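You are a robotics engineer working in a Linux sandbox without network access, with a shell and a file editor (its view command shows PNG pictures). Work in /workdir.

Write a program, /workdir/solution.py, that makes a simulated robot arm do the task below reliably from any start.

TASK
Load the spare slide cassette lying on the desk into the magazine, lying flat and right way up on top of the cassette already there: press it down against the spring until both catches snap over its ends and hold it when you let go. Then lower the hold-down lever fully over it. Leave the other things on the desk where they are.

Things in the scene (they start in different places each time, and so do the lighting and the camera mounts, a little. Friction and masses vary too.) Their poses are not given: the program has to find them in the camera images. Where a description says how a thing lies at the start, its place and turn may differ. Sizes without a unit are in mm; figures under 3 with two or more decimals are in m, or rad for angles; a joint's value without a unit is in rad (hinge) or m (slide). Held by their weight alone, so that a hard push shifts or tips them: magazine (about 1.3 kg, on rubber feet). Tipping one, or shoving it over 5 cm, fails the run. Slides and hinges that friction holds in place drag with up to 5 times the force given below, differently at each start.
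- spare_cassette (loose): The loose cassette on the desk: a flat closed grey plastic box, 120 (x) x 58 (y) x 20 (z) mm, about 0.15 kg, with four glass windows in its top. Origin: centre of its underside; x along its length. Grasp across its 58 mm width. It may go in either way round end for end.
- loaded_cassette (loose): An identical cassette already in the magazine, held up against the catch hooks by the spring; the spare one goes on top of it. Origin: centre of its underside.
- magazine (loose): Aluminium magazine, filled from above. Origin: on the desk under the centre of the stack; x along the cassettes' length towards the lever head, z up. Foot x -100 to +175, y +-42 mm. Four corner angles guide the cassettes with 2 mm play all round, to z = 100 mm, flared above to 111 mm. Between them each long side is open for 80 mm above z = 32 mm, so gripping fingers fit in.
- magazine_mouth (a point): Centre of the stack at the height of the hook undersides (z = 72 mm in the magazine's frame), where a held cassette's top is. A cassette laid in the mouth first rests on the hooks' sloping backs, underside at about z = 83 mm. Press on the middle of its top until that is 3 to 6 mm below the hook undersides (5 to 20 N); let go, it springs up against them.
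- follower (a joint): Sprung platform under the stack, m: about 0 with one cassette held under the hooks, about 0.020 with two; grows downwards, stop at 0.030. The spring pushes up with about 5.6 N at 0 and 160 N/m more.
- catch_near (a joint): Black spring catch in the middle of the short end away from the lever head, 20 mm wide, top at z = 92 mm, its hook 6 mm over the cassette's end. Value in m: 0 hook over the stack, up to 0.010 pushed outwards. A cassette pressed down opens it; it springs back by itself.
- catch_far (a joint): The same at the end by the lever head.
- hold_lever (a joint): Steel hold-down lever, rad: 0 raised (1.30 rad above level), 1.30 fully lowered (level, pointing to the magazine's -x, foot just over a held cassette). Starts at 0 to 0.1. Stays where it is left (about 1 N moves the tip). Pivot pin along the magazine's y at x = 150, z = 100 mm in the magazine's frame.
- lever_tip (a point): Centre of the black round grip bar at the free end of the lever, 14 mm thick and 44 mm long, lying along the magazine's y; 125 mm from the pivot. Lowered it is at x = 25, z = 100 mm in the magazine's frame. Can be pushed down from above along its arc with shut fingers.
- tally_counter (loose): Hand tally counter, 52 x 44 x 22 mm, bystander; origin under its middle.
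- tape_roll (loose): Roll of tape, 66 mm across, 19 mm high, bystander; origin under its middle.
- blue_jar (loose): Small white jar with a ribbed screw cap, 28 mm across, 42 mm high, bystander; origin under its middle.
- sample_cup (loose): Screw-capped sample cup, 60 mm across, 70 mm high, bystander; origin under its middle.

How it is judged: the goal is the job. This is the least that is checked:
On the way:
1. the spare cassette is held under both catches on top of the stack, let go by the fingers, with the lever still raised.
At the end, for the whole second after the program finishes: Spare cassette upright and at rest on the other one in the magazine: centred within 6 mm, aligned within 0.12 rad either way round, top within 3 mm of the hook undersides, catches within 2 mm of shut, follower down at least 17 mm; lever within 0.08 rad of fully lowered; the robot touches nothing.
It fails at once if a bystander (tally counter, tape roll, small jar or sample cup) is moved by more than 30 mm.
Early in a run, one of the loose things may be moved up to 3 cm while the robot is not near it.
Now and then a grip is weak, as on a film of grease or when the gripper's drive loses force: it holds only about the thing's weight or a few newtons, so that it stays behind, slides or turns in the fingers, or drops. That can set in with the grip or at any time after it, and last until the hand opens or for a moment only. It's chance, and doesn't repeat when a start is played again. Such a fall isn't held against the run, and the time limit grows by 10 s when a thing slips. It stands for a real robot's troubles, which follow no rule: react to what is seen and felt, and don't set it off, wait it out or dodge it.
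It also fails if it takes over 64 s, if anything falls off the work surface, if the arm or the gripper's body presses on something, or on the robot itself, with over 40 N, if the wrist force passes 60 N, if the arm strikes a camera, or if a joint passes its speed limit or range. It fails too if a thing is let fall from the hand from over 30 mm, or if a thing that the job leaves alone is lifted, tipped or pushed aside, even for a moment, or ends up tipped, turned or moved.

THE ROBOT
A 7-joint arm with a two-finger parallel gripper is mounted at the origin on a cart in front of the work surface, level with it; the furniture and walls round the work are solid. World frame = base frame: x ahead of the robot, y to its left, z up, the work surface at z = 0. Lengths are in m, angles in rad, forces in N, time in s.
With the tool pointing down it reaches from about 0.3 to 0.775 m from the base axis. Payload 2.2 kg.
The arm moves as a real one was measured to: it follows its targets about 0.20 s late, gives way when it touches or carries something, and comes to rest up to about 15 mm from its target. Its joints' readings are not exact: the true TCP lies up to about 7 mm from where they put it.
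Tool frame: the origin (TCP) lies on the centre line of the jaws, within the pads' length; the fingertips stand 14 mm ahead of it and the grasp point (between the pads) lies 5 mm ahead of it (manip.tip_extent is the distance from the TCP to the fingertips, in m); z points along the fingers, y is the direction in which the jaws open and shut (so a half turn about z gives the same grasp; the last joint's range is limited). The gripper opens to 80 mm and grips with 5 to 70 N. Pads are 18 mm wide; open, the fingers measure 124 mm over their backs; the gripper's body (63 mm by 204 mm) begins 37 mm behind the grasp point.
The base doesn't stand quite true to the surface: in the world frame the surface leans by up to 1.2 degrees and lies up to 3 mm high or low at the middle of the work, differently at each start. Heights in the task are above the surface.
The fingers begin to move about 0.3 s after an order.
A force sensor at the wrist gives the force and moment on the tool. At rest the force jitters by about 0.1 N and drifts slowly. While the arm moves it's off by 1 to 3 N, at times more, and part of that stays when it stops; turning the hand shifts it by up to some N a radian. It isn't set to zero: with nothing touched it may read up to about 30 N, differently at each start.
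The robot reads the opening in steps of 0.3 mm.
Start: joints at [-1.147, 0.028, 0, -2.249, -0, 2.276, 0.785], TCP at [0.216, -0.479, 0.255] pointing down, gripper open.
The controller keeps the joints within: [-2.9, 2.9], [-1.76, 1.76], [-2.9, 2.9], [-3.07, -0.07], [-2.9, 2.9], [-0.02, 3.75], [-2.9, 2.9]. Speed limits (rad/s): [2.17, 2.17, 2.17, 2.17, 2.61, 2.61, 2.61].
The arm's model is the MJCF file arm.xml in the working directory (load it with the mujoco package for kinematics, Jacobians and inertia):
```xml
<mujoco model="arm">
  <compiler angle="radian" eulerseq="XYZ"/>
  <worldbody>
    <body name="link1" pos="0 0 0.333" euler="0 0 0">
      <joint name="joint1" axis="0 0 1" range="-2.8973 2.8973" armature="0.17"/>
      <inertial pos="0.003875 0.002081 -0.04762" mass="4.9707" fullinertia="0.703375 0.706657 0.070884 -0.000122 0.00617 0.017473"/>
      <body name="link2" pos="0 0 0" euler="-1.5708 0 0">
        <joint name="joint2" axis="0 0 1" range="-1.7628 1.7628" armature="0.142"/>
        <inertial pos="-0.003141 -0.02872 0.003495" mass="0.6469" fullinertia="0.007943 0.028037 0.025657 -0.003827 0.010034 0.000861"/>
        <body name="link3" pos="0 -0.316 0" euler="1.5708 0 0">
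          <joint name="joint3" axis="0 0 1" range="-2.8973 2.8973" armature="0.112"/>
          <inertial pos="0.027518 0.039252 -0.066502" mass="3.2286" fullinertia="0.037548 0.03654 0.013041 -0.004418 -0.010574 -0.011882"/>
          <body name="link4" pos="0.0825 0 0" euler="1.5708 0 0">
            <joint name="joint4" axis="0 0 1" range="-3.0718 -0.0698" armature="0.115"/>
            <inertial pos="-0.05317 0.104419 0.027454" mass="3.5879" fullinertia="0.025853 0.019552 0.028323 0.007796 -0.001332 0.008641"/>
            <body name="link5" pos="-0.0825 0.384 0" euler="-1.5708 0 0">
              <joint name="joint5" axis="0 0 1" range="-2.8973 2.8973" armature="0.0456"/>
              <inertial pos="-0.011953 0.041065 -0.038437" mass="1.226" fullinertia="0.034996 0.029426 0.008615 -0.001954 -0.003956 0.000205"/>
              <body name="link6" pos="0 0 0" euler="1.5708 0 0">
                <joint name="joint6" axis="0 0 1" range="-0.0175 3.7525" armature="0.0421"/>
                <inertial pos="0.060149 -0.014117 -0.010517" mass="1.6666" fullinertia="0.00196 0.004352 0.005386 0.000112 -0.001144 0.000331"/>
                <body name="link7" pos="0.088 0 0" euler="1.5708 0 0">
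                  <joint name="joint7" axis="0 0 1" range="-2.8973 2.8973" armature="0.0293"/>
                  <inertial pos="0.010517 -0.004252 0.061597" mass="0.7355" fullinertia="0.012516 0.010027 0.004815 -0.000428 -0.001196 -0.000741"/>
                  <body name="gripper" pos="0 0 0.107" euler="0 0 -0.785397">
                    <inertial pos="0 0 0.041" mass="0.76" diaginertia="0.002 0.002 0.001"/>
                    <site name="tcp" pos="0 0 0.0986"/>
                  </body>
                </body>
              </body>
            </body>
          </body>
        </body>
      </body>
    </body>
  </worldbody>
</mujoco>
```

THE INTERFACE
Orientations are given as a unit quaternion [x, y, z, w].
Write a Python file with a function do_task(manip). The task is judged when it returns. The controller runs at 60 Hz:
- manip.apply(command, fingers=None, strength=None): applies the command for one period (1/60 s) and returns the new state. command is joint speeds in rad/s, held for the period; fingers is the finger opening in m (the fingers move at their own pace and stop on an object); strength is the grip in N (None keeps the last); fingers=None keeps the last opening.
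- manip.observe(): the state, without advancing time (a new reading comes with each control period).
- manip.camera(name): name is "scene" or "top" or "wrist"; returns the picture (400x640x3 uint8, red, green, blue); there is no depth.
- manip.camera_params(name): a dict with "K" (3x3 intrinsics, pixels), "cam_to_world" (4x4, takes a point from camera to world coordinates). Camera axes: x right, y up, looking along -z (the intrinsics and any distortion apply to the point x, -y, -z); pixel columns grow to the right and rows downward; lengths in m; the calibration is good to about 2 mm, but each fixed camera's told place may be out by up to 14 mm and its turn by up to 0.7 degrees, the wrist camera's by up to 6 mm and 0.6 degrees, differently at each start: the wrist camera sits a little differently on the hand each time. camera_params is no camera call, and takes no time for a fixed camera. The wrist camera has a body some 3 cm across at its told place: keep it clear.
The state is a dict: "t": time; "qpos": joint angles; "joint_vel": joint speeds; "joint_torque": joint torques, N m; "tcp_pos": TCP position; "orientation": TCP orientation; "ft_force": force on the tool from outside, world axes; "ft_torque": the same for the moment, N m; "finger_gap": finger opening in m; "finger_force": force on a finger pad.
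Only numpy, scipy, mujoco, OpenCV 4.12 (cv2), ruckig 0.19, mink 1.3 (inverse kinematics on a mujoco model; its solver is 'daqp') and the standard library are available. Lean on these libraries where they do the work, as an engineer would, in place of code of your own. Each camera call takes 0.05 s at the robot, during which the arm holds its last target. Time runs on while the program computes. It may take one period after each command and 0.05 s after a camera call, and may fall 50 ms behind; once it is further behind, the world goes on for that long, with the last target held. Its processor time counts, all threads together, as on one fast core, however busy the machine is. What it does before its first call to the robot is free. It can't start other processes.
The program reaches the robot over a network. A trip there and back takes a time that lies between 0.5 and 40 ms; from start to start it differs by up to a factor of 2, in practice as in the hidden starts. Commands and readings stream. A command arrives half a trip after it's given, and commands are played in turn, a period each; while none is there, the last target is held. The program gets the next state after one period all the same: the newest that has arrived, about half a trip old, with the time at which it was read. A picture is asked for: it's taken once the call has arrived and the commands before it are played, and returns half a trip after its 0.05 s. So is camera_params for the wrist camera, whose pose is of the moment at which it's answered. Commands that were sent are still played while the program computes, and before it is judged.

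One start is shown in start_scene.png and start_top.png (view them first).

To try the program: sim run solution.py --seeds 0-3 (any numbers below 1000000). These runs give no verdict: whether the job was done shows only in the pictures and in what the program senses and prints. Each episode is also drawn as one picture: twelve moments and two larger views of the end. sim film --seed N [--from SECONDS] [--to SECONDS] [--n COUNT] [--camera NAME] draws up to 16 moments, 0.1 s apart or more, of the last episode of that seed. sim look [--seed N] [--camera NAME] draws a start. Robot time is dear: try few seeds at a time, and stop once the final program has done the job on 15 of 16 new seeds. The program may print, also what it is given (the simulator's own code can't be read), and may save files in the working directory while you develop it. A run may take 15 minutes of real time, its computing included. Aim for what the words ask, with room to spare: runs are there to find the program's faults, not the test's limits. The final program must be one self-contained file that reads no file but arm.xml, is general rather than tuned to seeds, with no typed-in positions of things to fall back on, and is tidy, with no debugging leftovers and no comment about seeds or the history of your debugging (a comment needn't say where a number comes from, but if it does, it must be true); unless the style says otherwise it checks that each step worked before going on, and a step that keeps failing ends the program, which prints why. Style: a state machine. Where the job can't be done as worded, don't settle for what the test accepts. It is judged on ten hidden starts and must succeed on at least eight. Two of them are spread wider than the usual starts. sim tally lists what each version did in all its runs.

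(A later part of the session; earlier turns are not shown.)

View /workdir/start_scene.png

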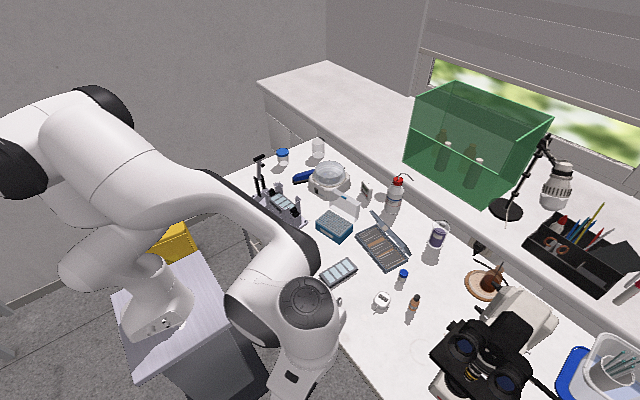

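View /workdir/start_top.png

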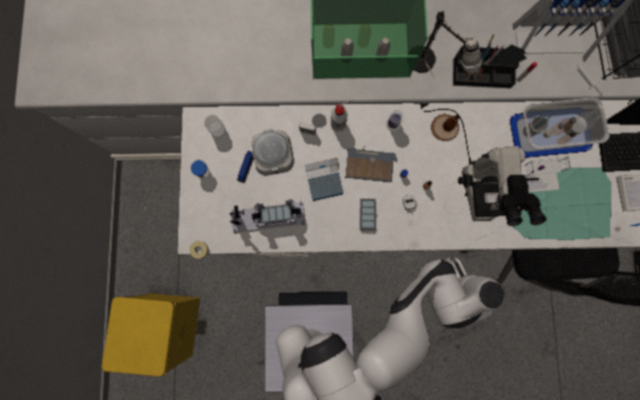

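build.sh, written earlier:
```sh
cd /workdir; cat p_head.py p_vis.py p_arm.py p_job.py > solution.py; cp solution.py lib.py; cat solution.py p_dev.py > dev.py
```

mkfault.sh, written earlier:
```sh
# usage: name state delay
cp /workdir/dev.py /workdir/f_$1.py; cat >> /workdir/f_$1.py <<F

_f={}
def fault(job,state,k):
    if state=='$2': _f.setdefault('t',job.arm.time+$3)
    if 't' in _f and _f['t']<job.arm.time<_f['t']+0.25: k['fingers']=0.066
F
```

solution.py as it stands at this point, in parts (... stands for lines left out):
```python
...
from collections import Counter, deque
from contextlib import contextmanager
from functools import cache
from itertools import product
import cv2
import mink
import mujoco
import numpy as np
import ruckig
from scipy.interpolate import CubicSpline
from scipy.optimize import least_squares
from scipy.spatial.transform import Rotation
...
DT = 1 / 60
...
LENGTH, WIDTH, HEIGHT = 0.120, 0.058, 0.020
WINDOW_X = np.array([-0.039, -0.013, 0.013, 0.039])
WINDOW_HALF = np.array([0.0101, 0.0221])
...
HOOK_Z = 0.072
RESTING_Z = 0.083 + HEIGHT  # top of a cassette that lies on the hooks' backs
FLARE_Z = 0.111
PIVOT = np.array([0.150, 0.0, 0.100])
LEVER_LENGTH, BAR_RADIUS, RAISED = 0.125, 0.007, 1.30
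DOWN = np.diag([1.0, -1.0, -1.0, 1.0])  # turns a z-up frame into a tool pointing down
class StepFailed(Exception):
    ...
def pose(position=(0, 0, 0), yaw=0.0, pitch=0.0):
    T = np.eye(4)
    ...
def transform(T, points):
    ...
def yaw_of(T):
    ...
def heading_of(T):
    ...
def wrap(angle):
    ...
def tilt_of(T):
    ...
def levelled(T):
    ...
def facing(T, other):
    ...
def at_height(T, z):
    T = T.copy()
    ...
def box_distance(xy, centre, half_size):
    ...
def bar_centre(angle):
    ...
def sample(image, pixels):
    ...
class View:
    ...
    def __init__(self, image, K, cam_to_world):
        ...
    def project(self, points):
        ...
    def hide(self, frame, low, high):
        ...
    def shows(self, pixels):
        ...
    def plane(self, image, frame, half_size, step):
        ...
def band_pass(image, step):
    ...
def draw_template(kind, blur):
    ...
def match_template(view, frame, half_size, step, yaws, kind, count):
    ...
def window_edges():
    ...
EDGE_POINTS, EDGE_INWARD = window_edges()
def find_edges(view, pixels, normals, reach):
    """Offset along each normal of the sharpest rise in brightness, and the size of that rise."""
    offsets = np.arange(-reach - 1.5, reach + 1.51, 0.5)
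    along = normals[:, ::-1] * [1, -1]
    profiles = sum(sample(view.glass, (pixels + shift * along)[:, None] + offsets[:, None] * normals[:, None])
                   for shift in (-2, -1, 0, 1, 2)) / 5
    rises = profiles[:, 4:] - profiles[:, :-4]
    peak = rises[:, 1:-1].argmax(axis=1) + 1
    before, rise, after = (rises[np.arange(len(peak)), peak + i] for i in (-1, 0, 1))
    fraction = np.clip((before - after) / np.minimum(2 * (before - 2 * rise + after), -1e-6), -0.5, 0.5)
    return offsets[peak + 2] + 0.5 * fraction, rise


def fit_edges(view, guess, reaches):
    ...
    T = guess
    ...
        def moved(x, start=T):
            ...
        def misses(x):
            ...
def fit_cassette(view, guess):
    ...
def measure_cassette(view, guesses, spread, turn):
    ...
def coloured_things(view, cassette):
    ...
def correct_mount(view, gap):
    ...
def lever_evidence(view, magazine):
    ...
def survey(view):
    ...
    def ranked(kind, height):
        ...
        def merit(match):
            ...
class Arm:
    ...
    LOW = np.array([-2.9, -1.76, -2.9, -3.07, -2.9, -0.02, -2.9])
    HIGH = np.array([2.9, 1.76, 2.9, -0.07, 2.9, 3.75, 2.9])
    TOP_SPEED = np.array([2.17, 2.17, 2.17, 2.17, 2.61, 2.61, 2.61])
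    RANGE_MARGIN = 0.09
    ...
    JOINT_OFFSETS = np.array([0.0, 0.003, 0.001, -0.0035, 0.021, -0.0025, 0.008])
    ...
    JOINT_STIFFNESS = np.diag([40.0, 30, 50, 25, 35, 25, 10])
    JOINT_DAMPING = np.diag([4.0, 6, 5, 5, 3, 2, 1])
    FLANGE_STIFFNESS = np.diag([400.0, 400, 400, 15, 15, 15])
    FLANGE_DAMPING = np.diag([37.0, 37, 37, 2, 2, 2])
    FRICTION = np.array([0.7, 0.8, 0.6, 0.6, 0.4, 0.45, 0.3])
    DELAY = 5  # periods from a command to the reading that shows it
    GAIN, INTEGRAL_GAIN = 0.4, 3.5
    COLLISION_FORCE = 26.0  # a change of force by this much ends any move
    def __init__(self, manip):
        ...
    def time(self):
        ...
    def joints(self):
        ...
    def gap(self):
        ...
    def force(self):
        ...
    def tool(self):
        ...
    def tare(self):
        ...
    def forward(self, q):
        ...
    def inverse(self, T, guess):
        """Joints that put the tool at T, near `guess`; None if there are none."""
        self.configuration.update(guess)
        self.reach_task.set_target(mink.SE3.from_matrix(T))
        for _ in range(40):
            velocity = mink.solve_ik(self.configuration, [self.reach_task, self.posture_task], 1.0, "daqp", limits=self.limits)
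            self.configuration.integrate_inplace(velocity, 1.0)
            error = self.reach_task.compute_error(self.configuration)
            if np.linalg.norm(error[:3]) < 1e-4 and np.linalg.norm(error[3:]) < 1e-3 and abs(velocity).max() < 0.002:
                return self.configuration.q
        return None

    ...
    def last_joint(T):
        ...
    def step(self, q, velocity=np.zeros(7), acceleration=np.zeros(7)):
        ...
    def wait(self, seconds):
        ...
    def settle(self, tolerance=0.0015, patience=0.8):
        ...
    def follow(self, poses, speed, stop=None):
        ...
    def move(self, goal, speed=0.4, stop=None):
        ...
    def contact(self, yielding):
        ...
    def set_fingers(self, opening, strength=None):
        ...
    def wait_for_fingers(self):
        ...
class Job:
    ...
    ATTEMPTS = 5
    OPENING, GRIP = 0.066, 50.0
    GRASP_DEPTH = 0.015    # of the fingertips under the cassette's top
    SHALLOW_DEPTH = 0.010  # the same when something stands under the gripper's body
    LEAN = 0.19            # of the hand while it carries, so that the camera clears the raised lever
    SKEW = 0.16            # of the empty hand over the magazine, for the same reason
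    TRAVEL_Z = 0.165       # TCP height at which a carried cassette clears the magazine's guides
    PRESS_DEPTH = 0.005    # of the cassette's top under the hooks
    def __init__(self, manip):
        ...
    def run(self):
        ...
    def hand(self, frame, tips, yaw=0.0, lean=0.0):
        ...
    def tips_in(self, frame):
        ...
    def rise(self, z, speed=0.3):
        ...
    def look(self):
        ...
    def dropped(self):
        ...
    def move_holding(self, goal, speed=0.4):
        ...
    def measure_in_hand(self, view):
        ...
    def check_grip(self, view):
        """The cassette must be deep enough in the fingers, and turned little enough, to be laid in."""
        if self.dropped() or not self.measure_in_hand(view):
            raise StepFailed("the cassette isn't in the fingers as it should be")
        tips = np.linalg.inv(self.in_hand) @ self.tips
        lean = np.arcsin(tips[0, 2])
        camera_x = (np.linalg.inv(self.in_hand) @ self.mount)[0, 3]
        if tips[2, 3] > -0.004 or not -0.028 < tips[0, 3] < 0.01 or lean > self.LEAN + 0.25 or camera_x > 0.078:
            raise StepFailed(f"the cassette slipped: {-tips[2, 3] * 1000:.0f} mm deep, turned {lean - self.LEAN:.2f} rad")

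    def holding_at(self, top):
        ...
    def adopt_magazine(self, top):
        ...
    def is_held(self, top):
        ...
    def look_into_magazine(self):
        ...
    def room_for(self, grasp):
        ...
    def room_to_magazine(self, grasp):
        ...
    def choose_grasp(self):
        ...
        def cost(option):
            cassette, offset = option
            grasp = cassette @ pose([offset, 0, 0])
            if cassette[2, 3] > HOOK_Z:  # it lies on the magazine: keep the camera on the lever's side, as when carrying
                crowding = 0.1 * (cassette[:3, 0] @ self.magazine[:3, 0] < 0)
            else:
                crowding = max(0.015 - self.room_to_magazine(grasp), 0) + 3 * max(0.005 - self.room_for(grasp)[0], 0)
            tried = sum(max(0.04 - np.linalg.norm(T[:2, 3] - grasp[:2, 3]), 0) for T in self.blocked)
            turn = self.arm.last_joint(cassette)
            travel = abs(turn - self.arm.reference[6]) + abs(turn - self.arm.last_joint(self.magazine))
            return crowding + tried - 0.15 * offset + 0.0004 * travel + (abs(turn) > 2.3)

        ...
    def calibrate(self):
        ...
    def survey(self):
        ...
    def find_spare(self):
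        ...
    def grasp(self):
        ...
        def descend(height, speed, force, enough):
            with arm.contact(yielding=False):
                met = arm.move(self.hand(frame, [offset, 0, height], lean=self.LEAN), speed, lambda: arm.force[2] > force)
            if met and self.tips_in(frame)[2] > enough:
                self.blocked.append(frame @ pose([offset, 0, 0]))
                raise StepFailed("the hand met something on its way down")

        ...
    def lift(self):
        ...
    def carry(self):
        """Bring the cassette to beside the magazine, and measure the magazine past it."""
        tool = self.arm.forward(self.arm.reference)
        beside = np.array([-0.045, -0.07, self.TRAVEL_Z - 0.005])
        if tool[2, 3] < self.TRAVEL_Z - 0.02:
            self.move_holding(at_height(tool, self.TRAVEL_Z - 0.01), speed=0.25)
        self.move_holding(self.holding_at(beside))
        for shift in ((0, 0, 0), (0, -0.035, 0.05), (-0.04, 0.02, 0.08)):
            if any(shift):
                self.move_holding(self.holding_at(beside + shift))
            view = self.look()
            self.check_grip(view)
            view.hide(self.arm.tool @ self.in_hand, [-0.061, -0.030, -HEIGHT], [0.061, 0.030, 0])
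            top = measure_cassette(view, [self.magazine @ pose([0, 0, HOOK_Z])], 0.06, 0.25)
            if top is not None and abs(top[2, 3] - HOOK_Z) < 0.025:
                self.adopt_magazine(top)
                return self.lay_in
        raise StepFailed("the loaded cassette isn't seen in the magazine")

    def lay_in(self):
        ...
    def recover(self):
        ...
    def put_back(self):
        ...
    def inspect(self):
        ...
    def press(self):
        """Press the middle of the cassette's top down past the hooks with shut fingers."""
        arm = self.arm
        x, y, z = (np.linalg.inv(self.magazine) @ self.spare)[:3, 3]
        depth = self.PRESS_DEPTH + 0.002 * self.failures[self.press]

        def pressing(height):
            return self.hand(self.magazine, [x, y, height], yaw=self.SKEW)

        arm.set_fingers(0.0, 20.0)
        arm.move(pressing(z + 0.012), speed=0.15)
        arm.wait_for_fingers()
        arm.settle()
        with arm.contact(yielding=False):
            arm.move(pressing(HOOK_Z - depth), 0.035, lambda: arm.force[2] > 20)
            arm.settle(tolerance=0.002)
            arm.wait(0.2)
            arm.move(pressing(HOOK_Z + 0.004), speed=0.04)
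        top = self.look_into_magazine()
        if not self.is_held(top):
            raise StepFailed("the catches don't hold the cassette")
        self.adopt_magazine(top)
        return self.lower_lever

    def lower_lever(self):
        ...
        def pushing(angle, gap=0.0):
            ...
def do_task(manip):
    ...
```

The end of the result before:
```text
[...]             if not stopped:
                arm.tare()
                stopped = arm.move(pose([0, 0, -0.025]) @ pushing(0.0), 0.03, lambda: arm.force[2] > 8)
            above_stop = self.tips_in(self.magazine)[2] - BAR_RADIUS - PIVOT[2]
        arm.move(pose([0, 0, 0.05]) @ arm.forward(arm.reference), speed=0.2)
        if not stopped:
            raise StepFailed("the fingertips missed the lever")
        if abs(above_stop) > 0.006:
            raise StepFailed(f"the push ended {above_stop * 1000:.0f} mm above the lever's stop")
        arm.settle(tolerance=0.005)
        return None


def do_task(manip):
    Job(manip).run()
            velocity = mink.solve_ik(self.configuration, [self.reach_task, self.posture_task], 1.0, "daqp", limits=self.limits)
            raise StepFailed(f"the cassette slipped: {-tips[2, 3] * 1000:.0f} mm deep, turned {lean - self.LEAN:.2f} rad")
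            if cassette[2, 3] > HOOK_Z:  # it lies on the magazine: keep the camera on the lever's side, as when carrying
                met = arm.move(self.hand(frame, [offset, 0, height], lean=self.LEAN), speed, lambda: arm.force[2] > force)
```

```bash
cd /workdir; python - <<'E'
s=open('p_job.py').read()
s=s.replace('''            raise StepFailed(f"the cassette slipped: {-tips[2, 3] * 1000:.0f} mm deep, turned {lean - self.LEAN:.2f} rad")''','''            raise StepFailed(f"the cassette slipped to {-tips[2, 3] * 1000:.0f} mm deep, {lean - self.LEAN:.2f} rad")''')
s=s.replace("# it lies on the magazine: keep the camera on the lever's side, as when carrying","# it lies on the magazine: take it the way round that it is carried")
s=s.replace('''            with arm.contact(yielding=False):
                met = arm.move(self.hand(frame, [offset, 0, height], lean=self.LEAN), speed, lambda: arm.force[2] > force)
''','''            """Lower the fingertips to `height`; meeting something is a failure only above `enough`."""
            goal = self.hand(frame, [offset, 0, height], lean=self.LEAN)
            with arm.contact(yielding=False):
                met = arm.move(goal, speed, lambda: arm.force[2] > force)
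''')
s=s.replace('''        for shift in ((0, 0, 0), (0, -0.035''','''        for shift in ((0, 0, 0), (0, -0.035''')
open('p_job.py','w').write(s)
s=open('p_arm.py').read()
s=s.replace('''        for _ in range(40):
            velocity = mink.solve_ik(self.configuration, [self.reach_task, self.posture_task], 1.0,''','''        tasks = [self.reach_task, self.posture_task]
        for _ in range(40):
            velocity = mink.solve_ik(self.configuration, tasks, 1.0,''')
open('p_arm.py','w').write(s)
s=open('p_vis.py').read()
s=s.replace("sharpest rise in brightness, and","sharpest rise from frame to glass, and")
open('p_vis.py','w').write(s)
E
sh build.sh; awk 'length>120' solution.py; sh mkfault.sh b lay_in 0.4; cp dev.py f_e.py; cat >> f_e.py <<'E'

_f={'n':0};_cg=Job.check_grip
def _check(self,view):
    _f['n']+=1;_cg(self,view)
    if _f['n'] in(2,3): raise StepFailed('injected slip')
Job.check_grip=_check
def fault(job,state,k):
    job.PRESS_DEPTH=-0.006 if not sum(v for f,v in job.failures.items() if f.__name__=='press') else 0.005
E
sim run f_e.py --seeds 25; sim run f_b.py --seeds 11
```

```text
seed 25: ran (49.15 s, 0.53 s of it while the program computed)
  peaks (forces smoothed over 0.04 s; joint_speed as a share of its limit): {'wrist_N': 13.01, 'joint_speed': 0.6}
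  printed:
        2.0 find_spare  F[2.5 2.3 1.8]  spare [ 506.7 -371.8   23.4]
        5.8 grasp       F[1.2 1.  1.4]  spare [ 506.1 -372.1   23.2]
        6.9 lift        F[0.7 1.  2.6] tips [  0.4   0.1 -15.1] lean 0.199
        9.8 carry       F[2.3 2.  2.2] tips [  0.4   0.1 -15. ] lean 0.197 mag [442.7 -35.8   3.4] 84.0
    9.8 s, carry: injected slip
       16.1 recover     F[1.6 2.4 3.5] 
       17.0 find_spare  F[1.2 0.8 1.3]  spare [ 507.6 -370.    23.4]
       20.9 grasp       F[1.4 1.1 1.8]  spare [ 507.1 -370.7   24. ]
       21.7 lift        F[1.1 1.2 2.7] tips [  1.    0.  -14.4] lean 0.199
       24.7 carry       F[1.2 2.6 2.6] tips [  1.    0.1 -14.4] lean 0.202 mag [442.2 -30.5   3.3] 85.7
       28.2 lay_in      F[2.6 1.6 2.4] tips [  0.9   0.1 -14.4] lean 0.199 minz 86.4
       30.0 inspect     F[1.2 1.1 1.6]  mag [442.2 -30.5   3.3] 85.7 spare [440.8 -29.8 105.2]
       34.8 press       F[2.  1.2 6.9]  minz 76.3
    34.8 s, press: the catches don't hold the cassette
       35.0 inspect     F[0.2 0.4 0.4]  mag [442.2 -30.5   3.3] 85.7 spare [441.9 -29.8 100.3]
       40.2 press       F[1.9 1.9 6.7]  minz 66.2
       47.8 lower_lever F[ 5.4  2.7 13.7]  minz 105.9
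    Done after 47.8 s.
    data/run_22_4191.pkl
seed 25 drawn, picture: /workdir/pics/film_27_25.png
1 run
seed 11: ran (29.44 s, 0.72 s of it while the program computed)
  peaks (forces smoothed over 0.04 s; joint_speed as a share of its limit): {'wrist_N': 14.26, 'joint_speed': 0.6}
  printed:
        2.1 find_spare  F[2.3 2.1 1.9]  spare [ 506.4 -297.6   19. ]
        6.0 grasp       F[1.7 1.2 2. ]  spare [ 507.1 -297.2   19.3]
        7.0 lift        F[0.5 1.  2.8] tips [  0.1  -0.1 -15. ] lean 0.181
       10.0 carry       F[2.8 3.2 2.6] tips [  0.1  -0.1 -15.1] lean 0.189 mag [448.7  63.6  -3.8] 73.6
       11.2 lay_in      F[2.1 1.8 1.6] tips [  0.1  -0.1 -15.1] lean 0.189 minz 125.5
    11.2 s, lay_in: the cassette isn't in the fingers as it should be
       14.2 recover     F[1.  1.1 1.3] 
       15.4 inspect     F[1.  1.6 0.8]  mag [448.7  63.6  -3.8] 73.6 spare [447.5  64.7  94.2]
       20.6 press       F[2.4 2.  6.8]  minz 67.6
       28.1 lower_lever F[ 4.6  5.4 14.9]  minz 105.9
    Done after 28.1 s.
    data/run_23_4211.pkl
seed 11 drawn, picture: /workdir/pics/film_28_11.png
1 run
```

```bash
cd /workdir; sim run solution.py --seeds 5000-5015 2>&1 | tee final.log | grep -v drawn; python - <<'E'
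import re,cv2,numpy as np
fs=re.findall(r'seed (\d+) drawn, picture: (\S+)',open('/workdir/final.log').read());W=[];T=[]
for s,f in fs:
    im=cv2.imread(f);w=im[675:,120:520].copy();t=cv2.resize(im[800:990,720:1080],(480,253));cv2.putText(w,s,(5,25),0,.8,(0,0,255),2);cv2.putText(t,s,(5,25),0,.8,(0,0,255),2);W.append(w);T.append(t)
cv2.imwrite('/workdir/m.png',np.vstack([np.hstack(W[i:i+4]) for i in range(0,16,4)]));cv2.imwrite('/workdir/m1.png',np.vstack([np.hstack(T[i:i+4]) for i in range(0,16,4)]))
E
```

View /workdir/m.png

View /workdir/m1.png

```text
seed 5000: ran (31.22 s, 0.34 s of it while the program computed)
  peaks (forces smoothed over 0.04 s; joint_speed as a share of its limit): {'wrist_N': 12.41, 'joint_speed': 0.6}
  printed:
    Done after 29.9 s.
seed 5001: ran (29.47 s, 0.33 s of it while the program computed)
  peaks (forces smoothed over 0.04 s; joint_speed as a share of its limit): {'wrist_N': 13.0, 'joint_speed': 0.61}
  printed:
    Done after 28.2 s.
seed 5002: ran (31.91 s, 0.45 s of it while the program computed)
  peaks (forces smoothed over 0.04 s; joint_speed as a share of its limit): {'wrist_N': 14.69, 'joint_speed': 0.6}
  printed:
    Done after 30.6 s.
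seed 5003: ran (29.72 s, 0.29 s of it while the program computed)
  peaks (forces smoothed over 0.04 s; joint_speed as a share of its limit): {'wrist_N': 14.59, 'joint_speed': 0.61}
  printed:
    Done after 28.4 s.
seed 5004: ran (29.66 s, 0.29 s of it while the program computed)
  peaks (forces smoothed over 0.04 s; joint_speed as a share of its limit): {'wrist_N': 14.63, 'joint_speed': 0.6}
  printed:
    Done after 28.4 s.
seed 5005: ran (32.72 s, 0.27 s of it while the program computed)
  peaks (forces smoothed over 0.04 s; joint_speed as a share of its limit): {'wrist_N': 10.92, 'joint_speed': 0.6}
  printed:
    3.4 s, grasp: the cassette isn't where it was
    Done after 31.4 s.
seed 5006: ran (32.89 s, 0.33 s of it while the program computed)
  peaks (forces smoothed over 0.04 s; joint_speed as a share of its limit): {'wrist_N': 15.09, 'joint_speed': 0.6}
  printed:
    3.8 s, grasp: the cassette isn't where it was
    Done after 31.6 s.
seed 5007: ran (30.16 s, 0.34 s of it while the program computed)
  peaks (forces smoothed over 0.04 s; joint_speed as a share of its limit): {'wrist_N': 12.06, 'joint_speed': 0.6}
  printed:
    Done after 28.9 s.
seed 5008: ran (29.55 s, 0.33 s of it while the program computed)
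  peaks (forces smoothed over 0.04 s; joint_speed as a share of its limit): {'wrist_N': 13.01, 'joint_speed': 0.61}
  printed:
    Done after 28.2 s.
seed 5009: ran (29.52 s, 0.25 s of it while the program computed)
  peaks (forces smoothed over 0.04 s; joint_speed as a share of its limit): {'wrist_N': 14.28, 'joint_speed': 0.59}
  printed:
    Done after 28.2 s.
seed 5010: ran (29.37 s, 1.83 s of it while the program computed)
  peaks (forces smoothed over 0.04 s; joint_speed as a share of its limit): {'wrist_N': 1.4, 'joint_speed': 0.6}
  printed:
    2.8 s, find_spare: the arm can't reach [0.653 0.424 0.168]
    9.1 s, find_spare: the arm can't reach [0.653 0.424 0.168]
    15.4 s, find_spare: the arm can't reach [0.653 0.424 0.168]
    21.7 s, find_spare: the arm can't reach [0.653 0.424 0.168]
    28.0 s, find_spare: the arm can't reach [0.653 0.424 0.168]
    Giving up: find_spare failed 5 times.
seed 5011: ran (29.73 s, 0.28 s of it while the program computed)
  peaks (forces smoothed over 0.04 s; joint_speed as a share of its limit): {'wrist_N': 12.55, 'joint_speed': 0.61}
  printed:
    Done after 28.4 s.
seed 5012: ran (29.71 s, 0.4 s of it while the program computed)
  peaks (forces smoothed over 0.04 s; joint_speed as a share of its limit): {'wrist_N': 13.8, 'joint_speed': 0.6}
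  printed:
    Done after 28.4 s.
seed 5013: ran (31.99 s, 0.26 s of it while the program computed)
  peaks (forces smoothed over 0.04 s; joint_speed as a share of its limit): {'wrist_N': 14.5, 'joint_speed': 0.6}
  printed:
    Done after 30.7 s.
seed 5014: ran (30.01 s, 0.34 s of it while the program computed)
  peaks (forces smoothed over 0.04 s; joint_speed as a share of its limit): {'wrist_N': 15.13, 'joint_speed': 0.6}
  printed:
    Done after 28.7 s.
seed 5015: ran (30.18 s, 0.34 s of it while the program computed)
  peaks (forces smoothed over 0.04 s; joint_speed as a share of its limit): {'wrist_N': 11.85, 'joint_speed': 0.6}
  printed:
    Done after 28.9 s.
16 run
```

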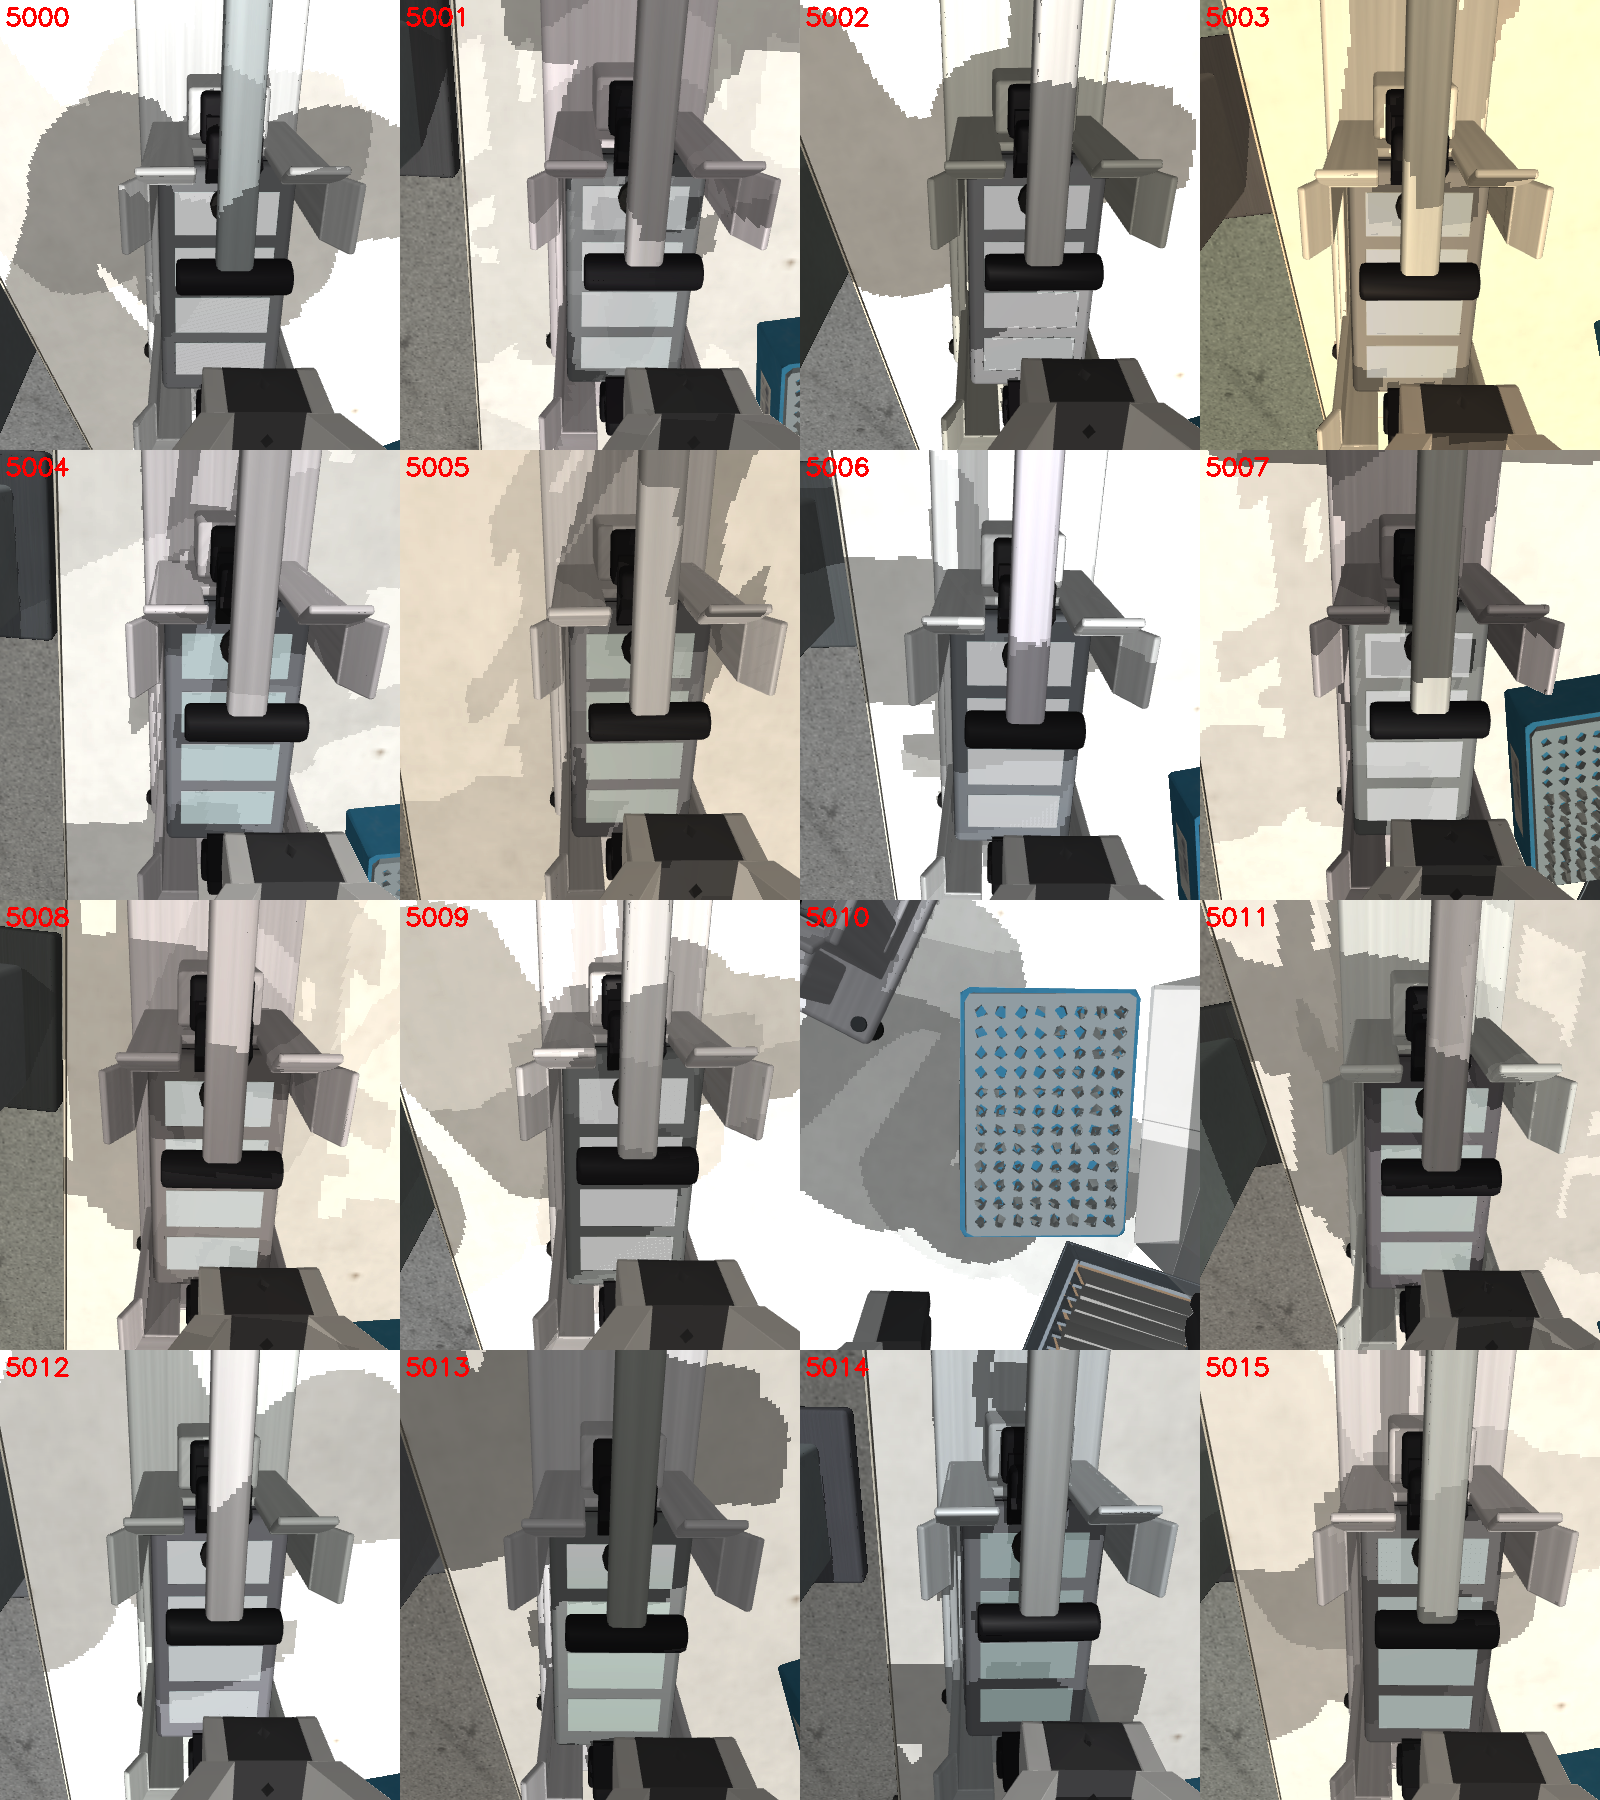

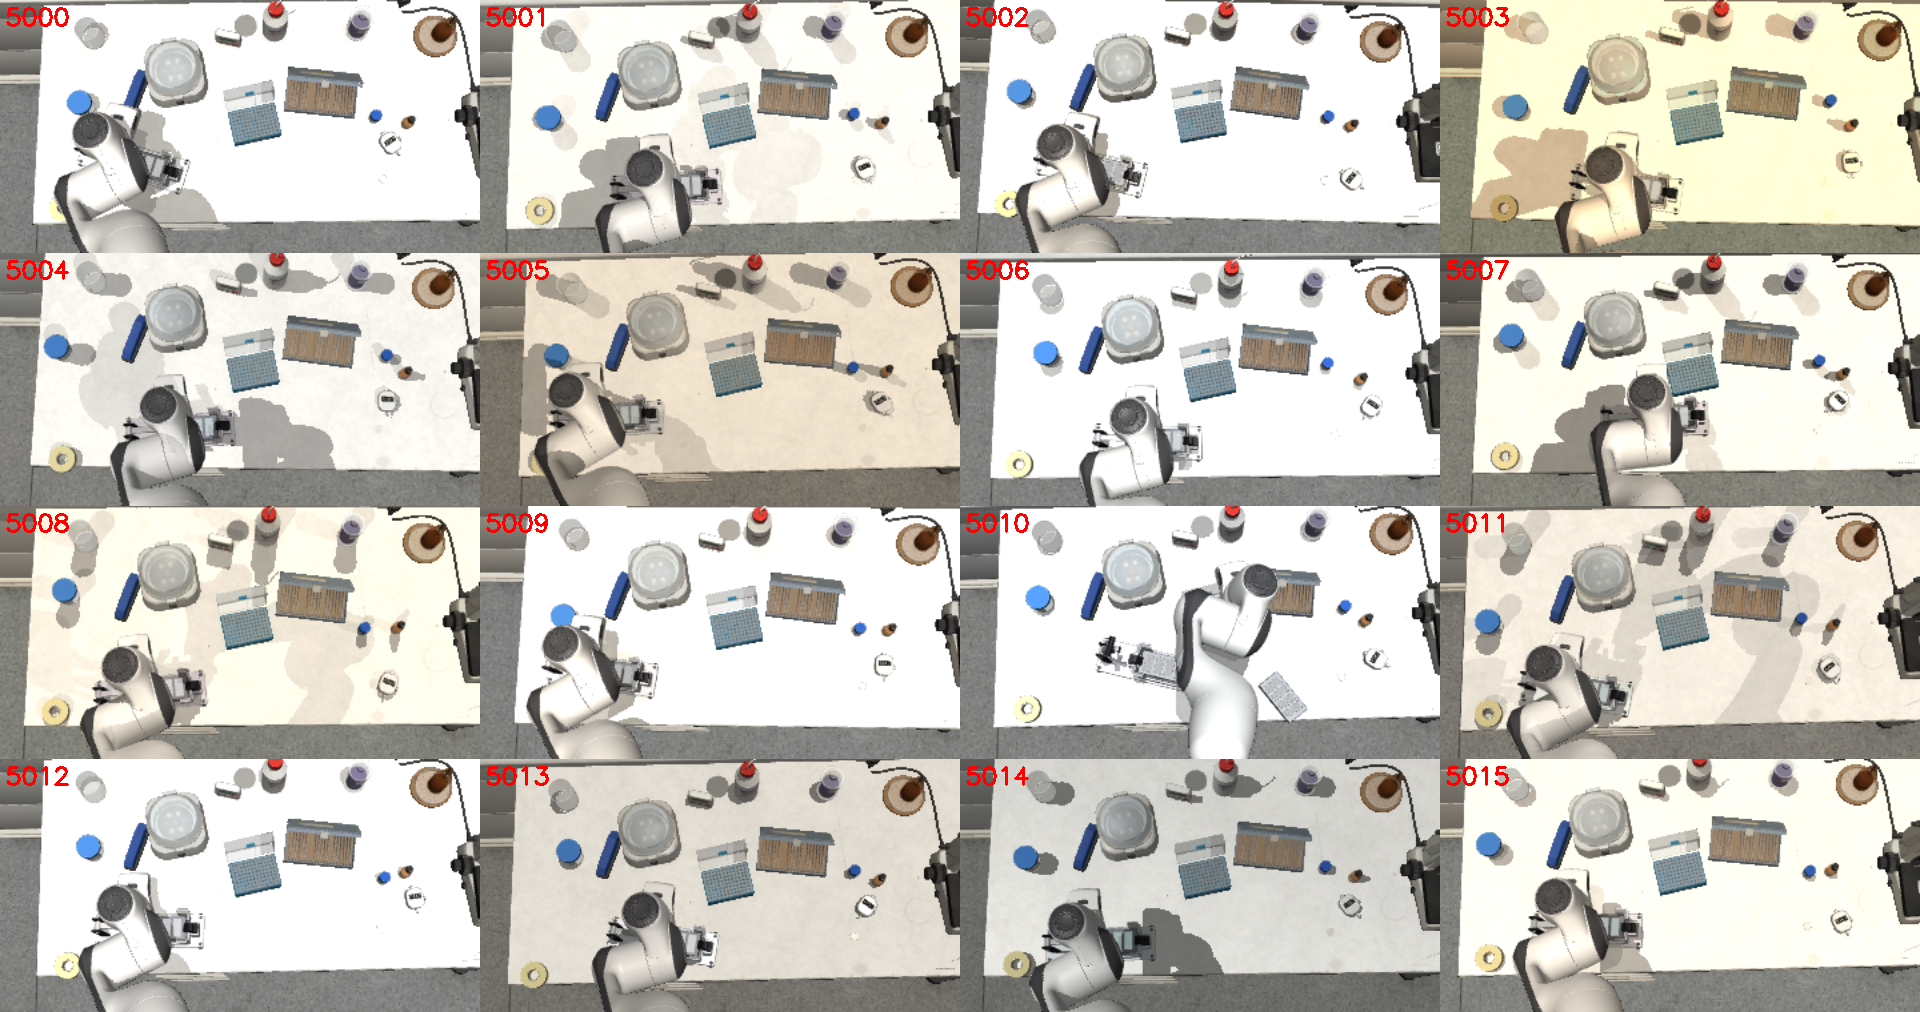

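```bash
cd /workdir; cp solution.py tested_solution.py; for s in $(seq 5000 5015) $(seq 200 420); do f=$(sim look --seed $s --camera top | awk '{print $2}'); mv $f data/top_$s.png; done
cat > t9.py <<'E'
from lib import *
import pickle,glob
cp=pickle.load(open('data/probe.pkl','rb'))[1][0][2];R={};bad=[]
for f in sorted(glob.glob('data/top_*.png')):
    s=int(f[9:-4]);v=View(cv2.imread(f)[...,::-1],cp['K'],cp['cam_to_world']);M,S=survey(v);R[s]=(M,S)
    m=match_template(v,pose([.5,0,.02]),(.21,.5),.004,np.arange(0,np.pi,np.pi/30),'loose',6);sc=[x[0] for x in m if np.allclose(x[1],S[0])][0]
    if sc<.66 or S[0][0,3]>.53 or S[0][1,3]>-.02 or M[1,0]<.8 or not .33<M[0,3]<.58: print(s,round(sc,2),S[0][:2,3],M[:2,3],[(round(a,2),*b[:2,3].round(2).tolist()) for a,b in m]);bad.append(s)
pickle.dump(R,open('data/old_survey.pkl','wb'));print(len(R))
ims=[cv2.resize(cv2.imread(f'data/top_{i}.png')[140:280,200:480],None,fx=2,fy=2,interpolation=cv2.INTER_CUBIC) for i in bad[:12]]
while len(ims)%3: ims.append(0*ims[0])
cv2.imwrite('m.png',np.vstack([np.hstack(ims[i:i+3]) for i in range(0,len(ims),3)]))
E
python t9.py
```

View /workdir/m.png

```text
335 0.6 [ 0.396 -0.196] [0.44  0.196] [(0.6, 0.4, -0.2), (0.57, 0.58, -0.08), (0.5, 0.63, -0.3), (0.5, 0.65, -0.22), (0.48, 0.61, -0.22), (0.48, 0.6, -0.27)]
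416 0.66 [ 0.46  -0.252] [0.42  0.108] [(0.66, 0.46, -0.25), (0.6, 0.52, -0.07), (0.46, 0.59, -0.21), (0.46, 0.58, 0.5), (0.45, 0.56, -0.1), (0.44, 0.44, 0.11)]
5002 0.52 [ 0.448 -0.124] [0.428 0.196] [(0.56, 0.56, -0.04), (0.52, 0.45, -0.12), (0.48, 0.6, -0.18), (0.47, 0.59, -0.23), (0.41, 0.29, 0.28), (0.41, 0.71, 0.02)]
5010 0.6 [ 0.568 -0.068] [0.448 0.048] [(0.6, 0.57, -0.07), (0.5, 0.6, 0.5), (0.47, 0.61, -0.21), (0.47, 0.61, -0.26), (0.46, 0.39, -0.23), (0.43, 0.44, -0.23)]
327
```

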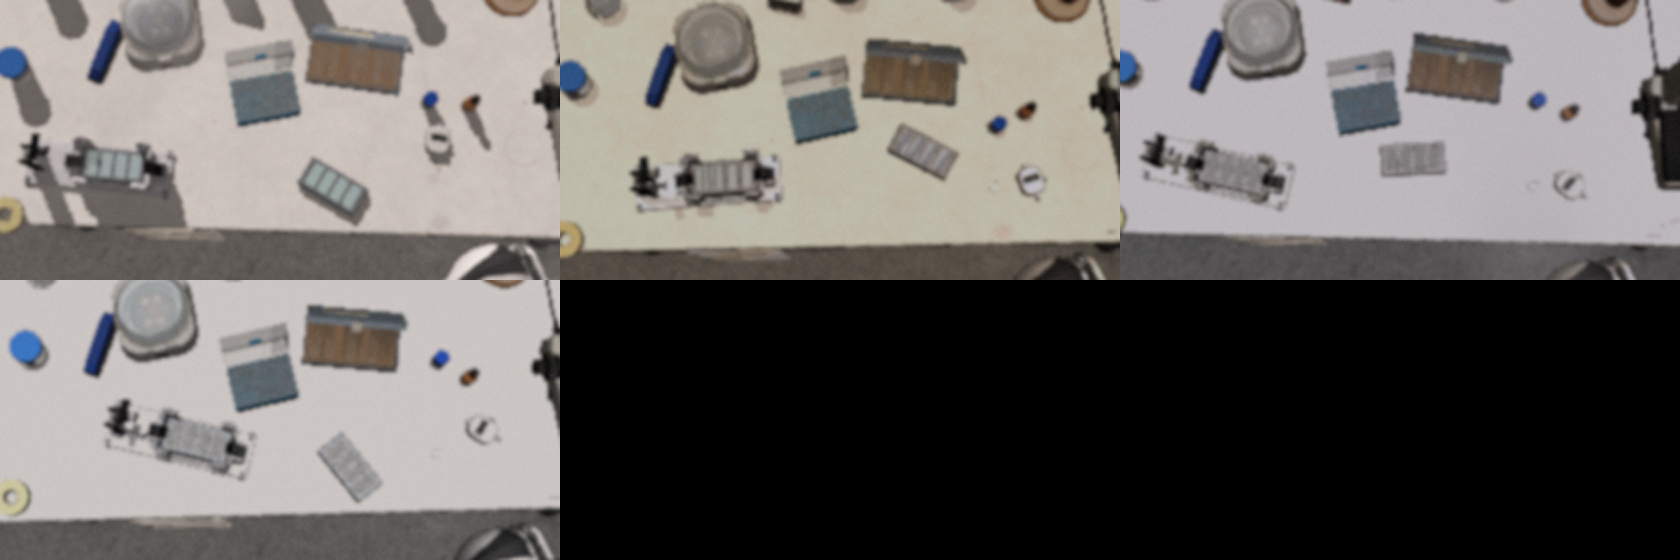

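```bash
cd /workdir; cmp solution.py tested_solution.py && echo same; mkdir -p dev; mv p_*.py t*.py f_*.py v.py vis.py cal.py probe.py bundle.py dev.py lib.py fake.py show.py *.sh m*.png final.log data dev/; rm -rf __pycache__; ls; sim tally | tail -12; grep -n -i -E "seed|debug|pickle|open\(" solution.py
```

```text
same
arm.xml
dev
pics
solution.py
start_scene.png
start_top.png
version 5, dev.py: 2 runs, on seeds 14,65; peak wrist force 16 N, highest fall 0 mm, largest shift of a thing to be left alone 0 mm
version 6, cal.py: 2 runs, on seeds 2,14; peak wrist force 2 N, highest fall 0 mm, largest shift of a thing to be left alone 0 mm
version 7, dev.py: 2 runs, on seeds 5,14; peak wrist force 12 N, highest fall 0 mm, largest shift of a thing to be left alone 0 mm
version 8, f_a.py: 1 runs, on seeds 7; peak wrist force 4 N, highest fall 88 mm, largest shift of a thing to be left alone 0 mm
version 9, f_a.py: 1 runs, on seeds 7; peak wrist force 14 N, highest fall 99 mm, largest shift of a thing to be left alone 0 mm
version 10, f_b.py: 1 runs, on seeds 8; peak wrist force 22 N, highest fall 87 mm, largest shift of a thing to be left alone 0 mm
version 11, f_c.py: 1 runs, on seeds 15; peak wrist force 14 N, highest fall 27 mm, largest shift of a thing to be left alone 0 mm
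version 12, f_d.py: 1 runs, on seeds 23; peak wrist force 13 N, highest fall 3 mm, largest shift of a thing to be left alone 0 mm
version 13, dev.py: 8 runs, on seeds 100-107; peak wrist force 15 N, highest fall 0 mm, largest shift of a thing to be left alone 0 mm
version 14, f_e.py: 1 runs, on seeds 25; peak wrist force 13 N, highest fall 1 mm, largest shift of a thing to be left alone 0 mm
version 15, f_b.py: 1 runs, on seeds 11; peak wrist force 14 N, highest fall 18 mm, largest shift of a thing to be left alone 0 mm
version 16, solution.py as it stands: 16 runs, on seeds 5000-5015; peak wrist force 15 N, highest fall 0 mm, largest shift of a thing to be left alone 0 mm
```

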